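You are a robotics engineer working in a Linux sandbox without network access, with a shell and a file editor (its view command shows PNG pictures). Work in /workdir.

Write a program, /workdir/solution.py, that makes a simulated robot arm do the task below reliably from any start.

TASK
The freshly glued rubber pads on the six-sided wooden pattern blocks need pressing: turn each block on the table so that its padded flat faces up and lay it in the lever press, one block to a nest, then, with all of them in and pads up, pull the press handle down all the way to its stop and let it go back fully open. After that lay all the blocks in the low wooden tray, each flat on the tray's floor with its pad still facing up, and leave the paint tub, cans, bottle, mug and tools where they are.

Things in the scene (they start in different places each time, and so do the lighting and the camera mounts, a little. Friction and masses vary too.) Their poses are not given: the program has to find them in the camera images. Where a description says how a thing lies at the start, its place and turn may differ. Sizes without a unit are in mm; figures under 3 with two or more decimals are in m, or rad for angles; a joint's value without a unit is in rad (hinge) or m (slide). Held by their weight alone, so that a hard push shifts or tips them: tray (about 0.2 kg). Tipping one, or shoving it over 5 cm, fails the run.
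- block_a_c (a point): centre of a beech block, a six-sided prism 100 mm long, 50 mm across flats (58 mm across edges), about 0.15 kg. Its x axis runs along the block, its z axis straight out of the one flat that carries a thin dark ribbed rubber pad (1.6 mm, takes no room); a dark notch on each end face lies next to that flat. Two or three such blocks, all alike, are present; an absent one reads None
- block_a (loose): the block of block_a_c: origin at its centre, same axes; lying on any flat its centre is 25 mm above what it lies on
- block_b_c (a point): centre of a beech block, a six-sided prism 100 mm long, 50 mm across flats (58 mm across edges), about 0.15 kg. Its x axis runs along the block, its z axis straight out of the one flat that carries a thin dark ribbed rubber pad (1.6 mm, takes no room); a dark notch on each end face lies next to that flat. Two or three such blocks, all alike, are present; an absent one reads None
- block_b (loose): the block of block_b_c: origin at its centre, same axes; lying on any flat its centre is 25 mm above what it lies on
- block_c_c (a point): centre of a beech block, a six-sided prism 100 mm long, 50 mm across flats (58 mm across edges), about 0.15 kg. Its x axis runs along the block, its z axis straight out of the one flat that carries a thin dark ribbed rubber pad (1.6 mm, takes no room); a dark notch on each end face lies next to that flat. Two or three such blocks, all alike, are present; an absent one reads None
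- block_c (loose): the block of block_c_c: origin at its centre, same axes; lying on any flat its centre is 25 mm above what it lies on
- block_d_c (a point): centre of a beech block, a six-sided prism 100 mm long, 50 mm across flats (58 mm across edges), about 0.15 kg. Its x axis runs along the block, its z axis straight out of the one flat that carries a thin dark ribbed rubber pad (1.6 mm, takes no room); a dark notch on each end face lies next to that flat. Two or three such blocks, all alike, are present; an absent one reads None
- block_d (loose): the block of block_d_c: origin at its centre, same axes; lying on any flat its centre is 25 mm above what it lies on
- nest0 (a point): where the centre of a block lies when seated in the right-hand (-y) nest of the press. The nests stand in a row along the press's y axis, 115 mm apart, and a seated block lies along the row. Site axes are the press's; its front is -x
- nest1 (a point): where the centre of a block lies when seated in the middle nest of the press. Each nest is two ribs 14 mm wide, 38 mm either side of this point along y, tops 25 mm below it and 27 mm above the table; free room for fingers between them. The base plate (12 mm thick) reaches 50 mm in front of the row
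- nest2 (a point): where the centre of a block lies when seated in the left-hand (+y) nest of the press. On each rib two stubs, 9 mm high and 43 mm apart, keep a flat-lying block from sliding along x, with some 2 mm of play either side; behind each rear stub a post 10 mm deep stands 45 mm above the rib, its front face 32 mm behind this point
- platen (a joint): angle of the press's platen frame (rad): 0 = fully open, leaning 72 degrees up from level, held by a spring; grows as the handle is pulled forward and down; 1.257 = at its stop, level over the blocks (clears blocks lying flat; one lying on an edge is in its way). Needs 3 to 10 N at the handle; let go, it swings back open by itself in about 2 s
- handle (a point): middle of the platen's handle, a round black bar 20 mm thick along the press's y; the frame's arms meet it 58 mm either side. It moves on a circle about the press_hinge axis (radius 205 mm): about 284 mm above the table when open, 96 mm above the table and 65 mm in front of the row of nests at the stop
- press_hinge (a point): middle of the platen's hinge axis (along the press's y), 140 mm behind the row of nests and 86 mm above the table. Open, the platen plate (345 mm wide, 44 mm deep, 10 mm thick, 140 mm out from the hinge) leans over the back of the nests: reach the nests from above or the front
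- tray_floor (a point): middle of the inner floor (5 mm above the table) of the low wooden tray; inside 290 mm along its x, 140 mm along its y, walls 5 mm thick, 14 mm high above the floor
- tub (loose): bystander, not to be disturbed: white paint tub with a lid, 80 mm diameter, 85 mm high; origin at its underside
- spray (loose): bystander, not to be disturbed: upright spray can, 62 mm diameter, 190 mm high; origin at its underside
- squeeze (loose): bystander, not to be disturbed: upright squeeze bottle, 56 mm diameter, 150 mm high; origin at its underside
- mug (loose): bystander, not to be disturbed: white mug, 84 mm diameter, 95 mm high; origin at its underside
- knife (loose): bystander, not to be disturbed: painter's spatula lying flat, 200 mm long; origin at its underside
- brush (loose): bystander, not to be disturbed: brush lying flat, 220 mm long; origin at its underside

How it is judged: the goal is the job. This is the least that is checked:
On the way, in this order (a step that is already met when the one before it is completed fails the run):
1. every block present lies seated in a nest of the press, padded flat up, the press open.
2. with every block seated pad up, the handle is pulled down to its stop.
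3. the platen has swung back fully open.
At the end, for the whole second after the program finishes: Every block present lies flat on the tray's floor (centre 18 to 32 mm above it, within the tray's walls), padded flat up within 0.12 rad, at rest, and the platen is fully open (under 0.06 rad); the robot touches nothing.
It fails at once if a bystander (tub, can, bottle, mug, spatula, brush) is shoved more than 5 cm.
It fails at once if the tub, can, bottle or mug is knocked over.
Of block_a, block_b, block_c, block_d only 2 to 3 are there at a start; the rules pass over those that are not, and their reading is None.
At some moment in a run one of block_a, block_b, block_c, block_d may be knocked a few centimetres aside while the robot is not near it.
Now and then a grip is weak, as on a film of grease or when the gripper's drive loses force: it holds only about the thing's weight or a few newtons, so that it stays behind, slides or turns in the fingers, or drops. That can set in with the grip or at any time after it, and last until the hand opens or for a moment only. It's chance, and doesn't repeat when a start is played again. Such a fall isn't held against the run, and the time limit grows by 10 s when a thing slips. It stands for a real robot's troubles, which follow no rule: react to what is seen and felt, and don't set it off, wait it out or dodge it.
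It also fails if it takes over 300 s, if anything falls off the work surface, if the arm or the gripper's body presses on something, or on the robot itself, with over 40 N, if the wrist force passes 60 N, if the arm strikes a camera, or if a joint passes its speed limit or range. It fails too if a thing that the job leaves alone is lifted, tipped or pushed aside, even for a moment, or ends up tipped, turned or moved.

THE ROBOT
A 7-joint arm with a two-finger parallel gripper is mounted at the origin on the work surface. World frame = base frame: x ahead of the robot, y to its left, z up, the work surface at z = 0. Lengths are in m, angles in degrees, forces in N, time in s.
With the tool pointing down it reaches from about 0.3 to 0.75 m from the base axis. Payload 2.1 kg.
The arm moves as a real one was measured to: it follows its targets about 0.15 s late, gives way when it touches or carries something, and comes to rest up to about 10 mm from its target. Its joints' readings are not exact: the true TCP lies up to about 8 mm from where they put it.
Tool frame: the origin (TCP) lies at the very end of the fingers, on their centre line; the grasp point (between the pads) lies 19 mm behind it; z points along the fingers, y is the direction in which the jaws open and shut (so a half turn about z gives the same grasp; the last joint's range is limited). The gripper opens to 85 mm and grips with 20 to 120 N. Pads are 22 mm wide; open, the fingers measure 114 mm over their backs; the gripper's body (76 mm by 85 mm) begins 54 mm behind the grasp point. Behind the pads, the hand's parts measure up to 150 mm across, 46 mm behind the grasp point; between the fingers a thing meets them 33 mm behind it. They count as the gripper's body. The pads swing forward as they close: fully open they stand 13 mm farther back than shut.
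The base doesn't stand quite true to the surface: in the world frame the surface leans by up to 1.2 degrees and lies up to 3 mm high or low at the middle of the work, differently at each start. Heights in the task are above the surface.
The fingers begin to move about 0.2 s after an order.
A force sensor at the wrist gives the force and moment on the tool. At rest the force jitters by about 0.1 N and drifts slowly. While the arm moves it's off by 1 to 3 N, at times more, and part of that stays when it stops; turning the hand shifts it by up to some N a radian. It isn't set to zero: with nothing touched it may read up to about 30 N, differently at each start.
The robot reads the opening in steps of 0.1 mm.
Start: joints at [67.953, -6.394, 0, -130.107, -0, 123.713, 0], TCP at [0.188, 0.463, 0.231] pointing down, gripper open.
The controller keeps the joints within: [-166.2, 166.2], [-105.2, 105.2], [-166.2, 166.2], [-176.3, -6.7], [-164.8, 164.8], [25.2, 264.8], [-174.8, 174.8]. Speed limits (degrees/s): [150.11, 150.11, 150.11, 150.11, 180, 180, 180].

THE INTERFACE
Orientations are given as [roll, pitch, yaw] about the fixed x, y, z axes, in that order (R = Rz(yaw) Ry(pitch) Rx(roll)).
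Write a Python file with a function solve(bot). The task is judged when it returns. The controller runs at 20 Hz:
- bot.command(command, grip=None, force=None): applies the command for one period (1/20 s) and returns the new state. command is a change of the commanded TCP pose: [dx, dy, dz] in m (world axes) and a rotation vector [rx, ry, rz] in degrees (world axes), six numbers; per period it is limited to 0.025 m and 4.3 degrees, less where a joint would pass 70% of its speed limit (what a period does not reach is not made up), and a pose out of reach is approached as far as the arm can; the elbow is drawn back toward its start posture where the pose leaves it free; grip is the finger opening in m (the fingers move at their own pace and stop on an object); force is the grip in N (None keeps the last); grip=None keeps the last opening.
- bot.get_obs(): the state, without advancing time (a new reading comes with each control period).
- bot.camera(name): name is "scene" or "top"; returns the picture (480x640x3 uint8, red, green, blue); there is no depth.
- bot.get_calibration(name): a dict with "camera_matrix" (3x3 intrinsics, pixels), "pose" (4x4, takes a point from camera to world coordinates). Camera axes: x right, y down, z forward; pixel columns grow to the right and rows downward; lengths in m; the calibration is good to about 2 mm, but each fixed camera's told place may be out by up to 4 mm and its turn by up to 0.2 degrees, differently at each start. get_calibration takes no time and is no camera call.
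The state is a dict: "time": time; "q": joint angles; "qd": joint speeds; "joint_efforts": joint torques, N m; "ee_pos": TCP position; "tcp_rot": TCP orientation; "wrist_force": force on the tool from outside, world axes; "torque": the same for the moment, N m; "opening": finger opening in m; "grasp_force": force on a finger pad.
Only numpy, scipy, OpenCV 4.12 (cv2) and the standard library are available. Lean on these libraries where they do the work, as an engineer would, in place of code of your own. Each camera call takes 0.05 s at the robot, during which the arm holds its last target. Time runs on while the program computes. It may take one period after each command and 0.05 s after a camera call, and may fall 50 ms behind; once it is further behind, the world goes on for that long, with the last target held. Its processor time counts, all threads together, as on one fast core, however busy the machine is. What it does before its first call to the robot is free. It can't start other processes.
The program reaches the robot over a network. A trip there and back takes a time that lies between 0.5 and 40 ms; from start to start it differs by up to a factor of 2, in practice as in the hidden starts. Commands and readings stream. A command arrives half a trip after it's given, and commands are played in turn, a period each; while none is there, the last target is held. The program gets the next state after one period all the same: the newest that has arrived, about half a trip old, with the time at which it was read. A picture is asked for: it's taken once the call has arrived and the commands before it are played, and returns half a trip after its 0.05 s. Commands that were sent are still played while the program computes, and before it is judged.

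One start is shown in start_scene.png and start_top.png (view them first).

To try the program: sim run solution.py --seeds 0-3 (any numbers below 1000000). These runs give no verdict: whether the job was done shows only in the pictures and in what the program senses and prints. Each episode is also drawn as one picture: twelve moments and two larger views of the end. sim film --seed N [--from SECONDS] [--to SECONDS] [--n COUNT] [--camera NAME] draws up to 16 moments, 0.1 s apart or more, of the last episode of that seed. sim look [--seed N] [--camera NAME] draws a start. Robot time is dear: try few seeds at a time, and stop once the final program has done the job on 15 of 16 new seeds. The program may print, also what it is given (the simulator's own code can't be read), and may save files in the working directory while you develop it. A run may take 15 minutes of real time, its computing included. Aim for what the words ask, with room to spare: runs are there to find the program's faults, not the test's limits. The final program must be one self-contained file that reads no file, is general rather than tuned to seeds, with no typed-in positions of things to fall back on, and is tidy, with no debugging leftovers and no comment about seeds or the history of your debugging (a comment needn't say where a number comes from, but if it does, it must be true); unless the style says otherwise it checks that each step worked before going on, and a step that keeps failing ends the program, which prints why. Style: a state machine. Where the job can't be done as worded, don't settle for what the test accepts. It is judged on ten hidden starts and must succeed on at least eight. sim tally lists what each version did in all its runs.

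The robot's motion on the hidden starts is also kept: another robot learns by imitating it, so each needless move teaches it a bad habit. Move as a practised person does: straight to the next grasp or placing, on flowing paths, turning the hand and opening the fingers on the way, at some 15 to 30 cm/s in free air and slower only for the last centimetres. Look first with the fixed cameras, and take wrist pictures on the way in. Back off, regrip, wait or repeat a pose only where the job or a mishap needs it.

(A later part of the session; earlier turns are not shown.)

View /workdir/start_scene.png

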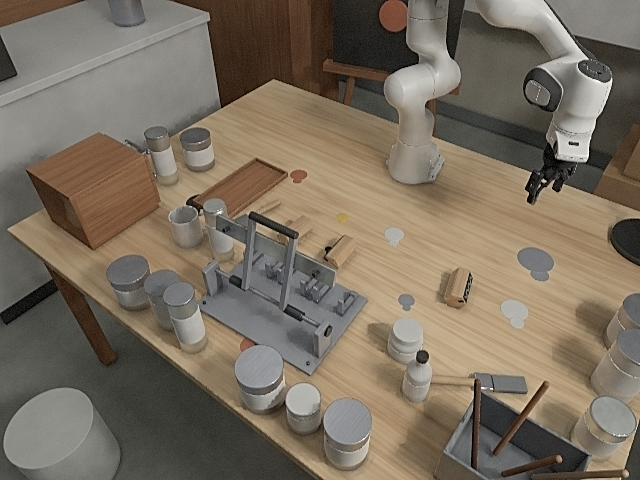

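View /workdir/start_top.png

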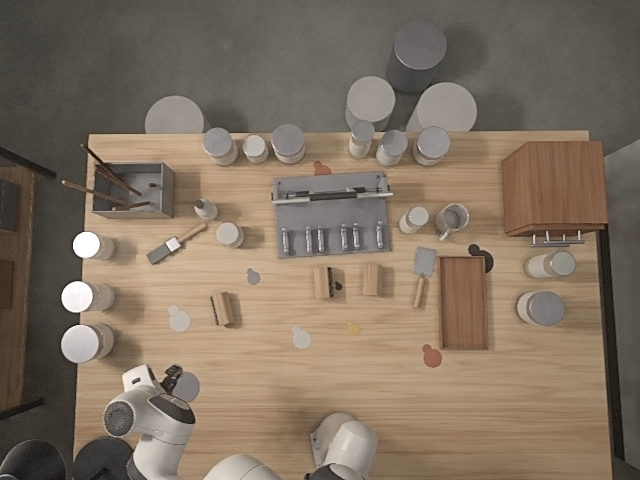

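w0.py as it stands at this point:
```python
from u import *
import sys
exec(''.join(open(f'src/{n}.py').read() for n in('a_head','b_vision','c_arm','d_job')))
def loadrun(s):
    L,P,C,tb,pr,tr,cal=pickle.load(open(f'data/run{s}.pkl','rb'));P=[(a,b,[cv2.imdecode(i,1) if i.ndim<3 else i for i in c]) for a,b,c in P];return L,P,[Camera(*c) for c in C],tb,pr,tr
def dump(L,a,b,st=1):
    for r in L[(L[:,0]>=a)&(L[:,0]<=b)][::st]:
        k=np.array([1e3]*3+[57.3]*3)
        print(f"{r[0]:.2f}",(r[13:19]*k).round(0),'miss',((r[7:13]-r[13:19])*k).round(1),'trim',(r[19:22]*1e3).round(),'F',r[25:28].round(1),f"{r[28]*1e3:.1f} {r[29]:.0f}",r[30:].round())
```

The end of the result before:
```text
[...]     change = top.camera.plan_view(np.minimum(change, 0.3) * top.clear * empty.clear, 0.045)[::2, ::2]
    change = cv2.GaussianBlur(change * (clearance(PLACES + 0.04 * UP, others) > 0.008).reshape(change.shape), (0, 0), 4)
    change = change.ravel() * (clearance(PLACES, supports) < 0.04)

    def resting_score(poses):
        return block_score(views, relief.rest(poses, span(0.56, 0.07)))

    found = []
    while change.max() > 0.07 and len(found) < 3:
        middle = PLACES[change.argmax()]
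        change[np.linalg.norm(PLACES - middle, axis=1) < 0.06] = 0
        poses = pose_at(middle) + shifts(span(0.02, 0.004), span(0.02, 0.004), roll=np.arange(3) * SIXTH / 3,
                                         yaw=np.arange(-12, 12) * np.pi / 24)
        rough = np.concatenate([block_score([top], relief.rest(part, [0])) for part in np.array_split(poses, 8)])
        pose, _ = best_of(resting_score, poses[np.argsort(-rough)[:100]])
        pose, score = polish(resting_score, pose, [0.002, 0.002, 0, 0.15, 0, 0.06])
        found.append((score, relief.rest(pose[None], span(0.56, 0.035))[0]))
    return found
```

```bash
cd /workdir; cat data/log3.txt | grep -v learn | sed 's/q=.*//' | cut -c1-170 | sed -n '30,140p'; ls pics | tail; cat w1.py
```

View /workdir/pics/film_91_3.png

```text
        lowered True [-0.1  0.  -1.   0.2  0.  -0. ] 0.049210000000000004
          follow 0 sight 15 0.76>0.81>0.81 d=[ 0.  -1.5  1.4] k=0 press=[-166.2  184.8   25. ]
          seated 1 0.60 press=[-1.000e-01  1.147e+02  5.200e+01] yaw 1.1
     18.49 choose 
        grip [0.431 0.206 0.025] [-30.   0.  -1.] 0.08 pad -30 cost 0.76
     18.49 reach 
        route [[0.601, 0.148, 0.055], [0.57, 0.146, 0.106], [0.549, 0.16, 0.102], [0.459, 0.218, 0.097], [0.431, 0.236, 0.077]] 0.003
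          follow 0 sight 24 0.81>0.72>0.72 d=[0. 0. 0.] k=0 press=[-166.2  184.8   25. ]
          seated 1 0.59 press=[ -0.4 114.7  52. ] yaw 1.6
     22.24 pick 
        before close [ 0.8  1.4 -2.5  0.  -0.  -0. ]
        closed 0.048944 54.35344115830958 [ 4.6  1.1  3.8 -0.1 -0.5 -0.2]
     24.54 seat 
        route [[0.435, 0.207, 0.029], [0.435, 0.207, 0.064], [0.439, 0.203, 0.134], [0.594, 0.031, 0.134], [0.597, 0.027, 0.094]] 0.0011
        held 0.53 along -0.6 across -1.9 yaw 0.4
        lowered True [-0.6  0.6  0.1  0.1  0.  -0. ] 0.048944
          seated 0 0.53 press=[-0.2  1.6 52. ] yaw -0.9
          seated 1 0.53 press=[ -0.4 115.2  52. ] yaw 1.6
     30.25 choose 
     30.25 take_handle 
        route [[0.604, 0.028, 0.057], [0.573, 0.027, 0.109], [0.525, 0.025, 0.179], [0.636, 0.028, 0.319], [0.688, 0.031, 0.324]] 0.003
        handle 0.018221 [-1.1  0.9  1.3 -0.   0.3 -0.1]
     35.41 pull 
        platen 1.269
        stop True [-0.7  3.3 -4.  -0.1 -0.   0.2] [ 1.6  6.   7.6 11.  20.6 15.3 12.8 12.2  9.1  9.  11.5  9.2 19.8 20. ] 0.018221
     38.37 let_open 
        platen -0.007
     41.42 choose 
        grip [0.604 0.029 0.042] [  0.   0. -89.] 0.08 pad 0 cost -0.29
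     41.42 reach 
        route [[0.689, 0.021, 0.277], [0.685, 0.024, 0.337], [0.634, 0.022, 0.332], [0.555, 0.026, 0.242], [0.604, 0.029, 0.102]] 0.003
          seated 1 0.19 press=[  4.7 108.8  52. ] yaw 1.6
    44.8 s, reach: a block is not where it was
     44.79 recover 
        found [(0.36, array([ 0.483, -0.487,  0.025]), array([  0.,   0., -90.])), (-0.14, array([0.151, 0.474, 0.025]), array([ 0.,  0., -9.])), (0.67, array([0.597, 0.2
        platen -0.007
     46.09 choose 
        grip [0.604 0.029 0.042] [  0.   0. -89.] 0.08 pad 0 cost -0.48
     46.09 reach 
        route [[0.606, 0.029, 0.103], [0.604, 0.029, 0.102]] 0.003
          follow 1 sight 24 0.67>0.65>0.65 d=[ 0.  -0.6  0.8] k=0 press=[ -0.4 172.9  52.3]
     46.84 pick 
        before close [ 0.4  0.1  1.3 -0.1 -0.  -0.1]
        closed 0.055461 52.97224223613739 [ 1.   0.2  2.3  0.  -0.  -0.1]
     49.29 stow 
        route [[0.605, 0.029, 0.044], [0.597, 0.029, 0.104], [0.535, -0.369, 0.062]] 0.0023
        lowered True [ 0.3  0.5 -1.7  0.1  0.1  0.2] 0.055461
          follow 0 unseen 1.5
          follow 1 sight 28 0.65>0.70>0.70 d=[-0.9  0.  -0.5] k=0 press=[ -1.3 172.9  52.3]
     53.34 choose 
        grip [0.596 0.2   0.052] [-27.  30.  91.] 0.08 pad 30 cost 2.1
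     53.34 reach 
        route [[0.538, -0.369, 0.023], [0.537, -0.369, 0.082], [0.497, -0.257, 0.127], [0.513, 0.098, 0.127], [0.568, 0.226, 0.099]] 0.003
          follow 0 sight 25 0.48>0.79>0.79 d=[ 1.5  4.9 -0.8] k=0 press=[ -82.7 -388.4   30. ]
          follow 1 sight 24 0.70>0.76>0.76 d=[0. 0. 0.] k=0 press=[ -1.3 172.9  52.3]
     58.96 pick 
        before close [ 0.8  0.5  2.6 -0.2  0.6  0.4]
        closed 0.049077 51.50518487440422 [ 1.   0.2  3.2 -0.4  0.2 -0.3]
     61.41 turn 
        route [[0.597, 0.2, 0.056], [0.597, 0.2, 0.091], [0.476, 0.201, 0.044]] 0.0005
        lowered True [-1.7 -0.1  2.6 -0.   0.3 -0. ] 0.049077
          follow 0 sight 24 0.79>0.80>0.80 d=[0. 0. 0.] k=0 press=[ -82.7 -388.4   30. ]
          follow 1 sight 14 0.48>0.57>0.57 d=[-2.5  2.5 -3.6] k=0 press=[-124.3  180.4   25. ]
     64.26 choose 
        grip [0.473 0.203 0.015] [ 0.  0. 48.] 0.08 pad 0 cost -0.72
     64.26 pick 
        before close [-2.7  0.5 -0.5  0.3 -0.   0.3]
        closed 0.055594000000000005 52.930697122210404 [ 2.8  0.1  2.6 -0.2 -0.3  0.2]
     66.91 stow 
        route [[0.476, 0.203, 0.018], [0.476, 0.203, 0.053], [0.454, -0.194, 0.08], [0.445, -0.365, 0.063]] 0.0032
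        lowered True [ 0.4  1.1 -3.5 -0.2 -0.2  0.1] 0.055594000000000005
          follow 0 sight 18 0.80>0.83>0.83 d=[0. 0. 0.] k=0 press=[ -82.7 -388.4   30. ]
          follow 1 unseen 6.5
     71.47 choose 
     71.47 finish 
          follow 0 sight 17 0.83>0.79>0.79 d=[0.  0.9 0.8] k=0 press=[ -82.7 -387.5   30. ]
          follow 1 sight 13 0.48>0.74>0.74 d=[-2.5 -3.4  3.1] k=0 press=[-176.5 -387.7   30. ]
        platen -0.007
    Done: 2 blocks pressed and lying pad up in the tray.
film_27_1.png
film_84_1.png
film_85_1.png
film_86_1.png
film_87_1.png
film_88_1.png
film_91_2.png
film_91_3.png
film_91_4.png
from w0 import *
L,P,C,tb,pr,tr=loadrun(sys.argv[1]);ims=[]
a,b=(float(sys.argv[2]),float(sys.argv[3])) if len(sys.argv)>2 else (0,999)
for st,pose,im in P[1:]:
  if a<=st['time']<=b:
    for c,i in zip(C,im): ims.append(crop(View(c,i),pose[:3],r=38,z=4,txt=f"{st['time']:.1f}"))
sheet(ims[:36],6,'a.png')
```

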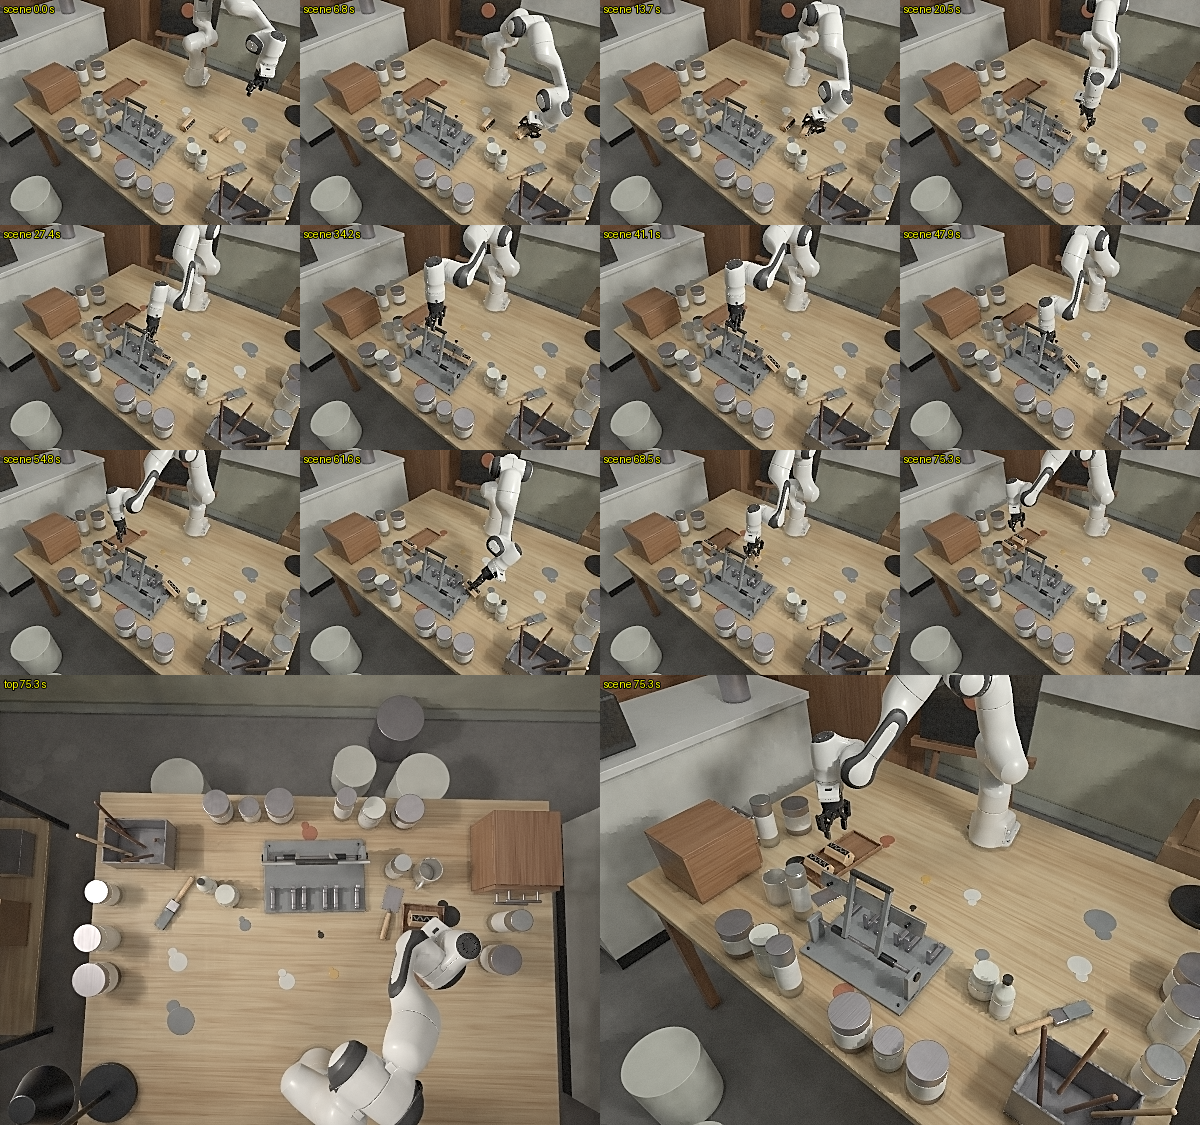

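```bash
cd /workdir; sim film --seed 3 --from 33 --to 41 --n 16 --camera scene; python3 - <<'E'
from w0 import *
L,P,C,tb,pr,tr=loadrun('3');ims=[]
for st,pose,im in P[1:]:
  if 30<=st['time']<=45:
    for c,i in zip(C,im): ims.append(crop(View(c,i),pr[:3]+[0,0,.05],r=75,z=2,txt=f"{st['time']:.1f}"))
sheet(ims,4,'a.png')
E
```

View /workdir/a.png

```text
picture: /workdir/pics/part_0_3.png
```

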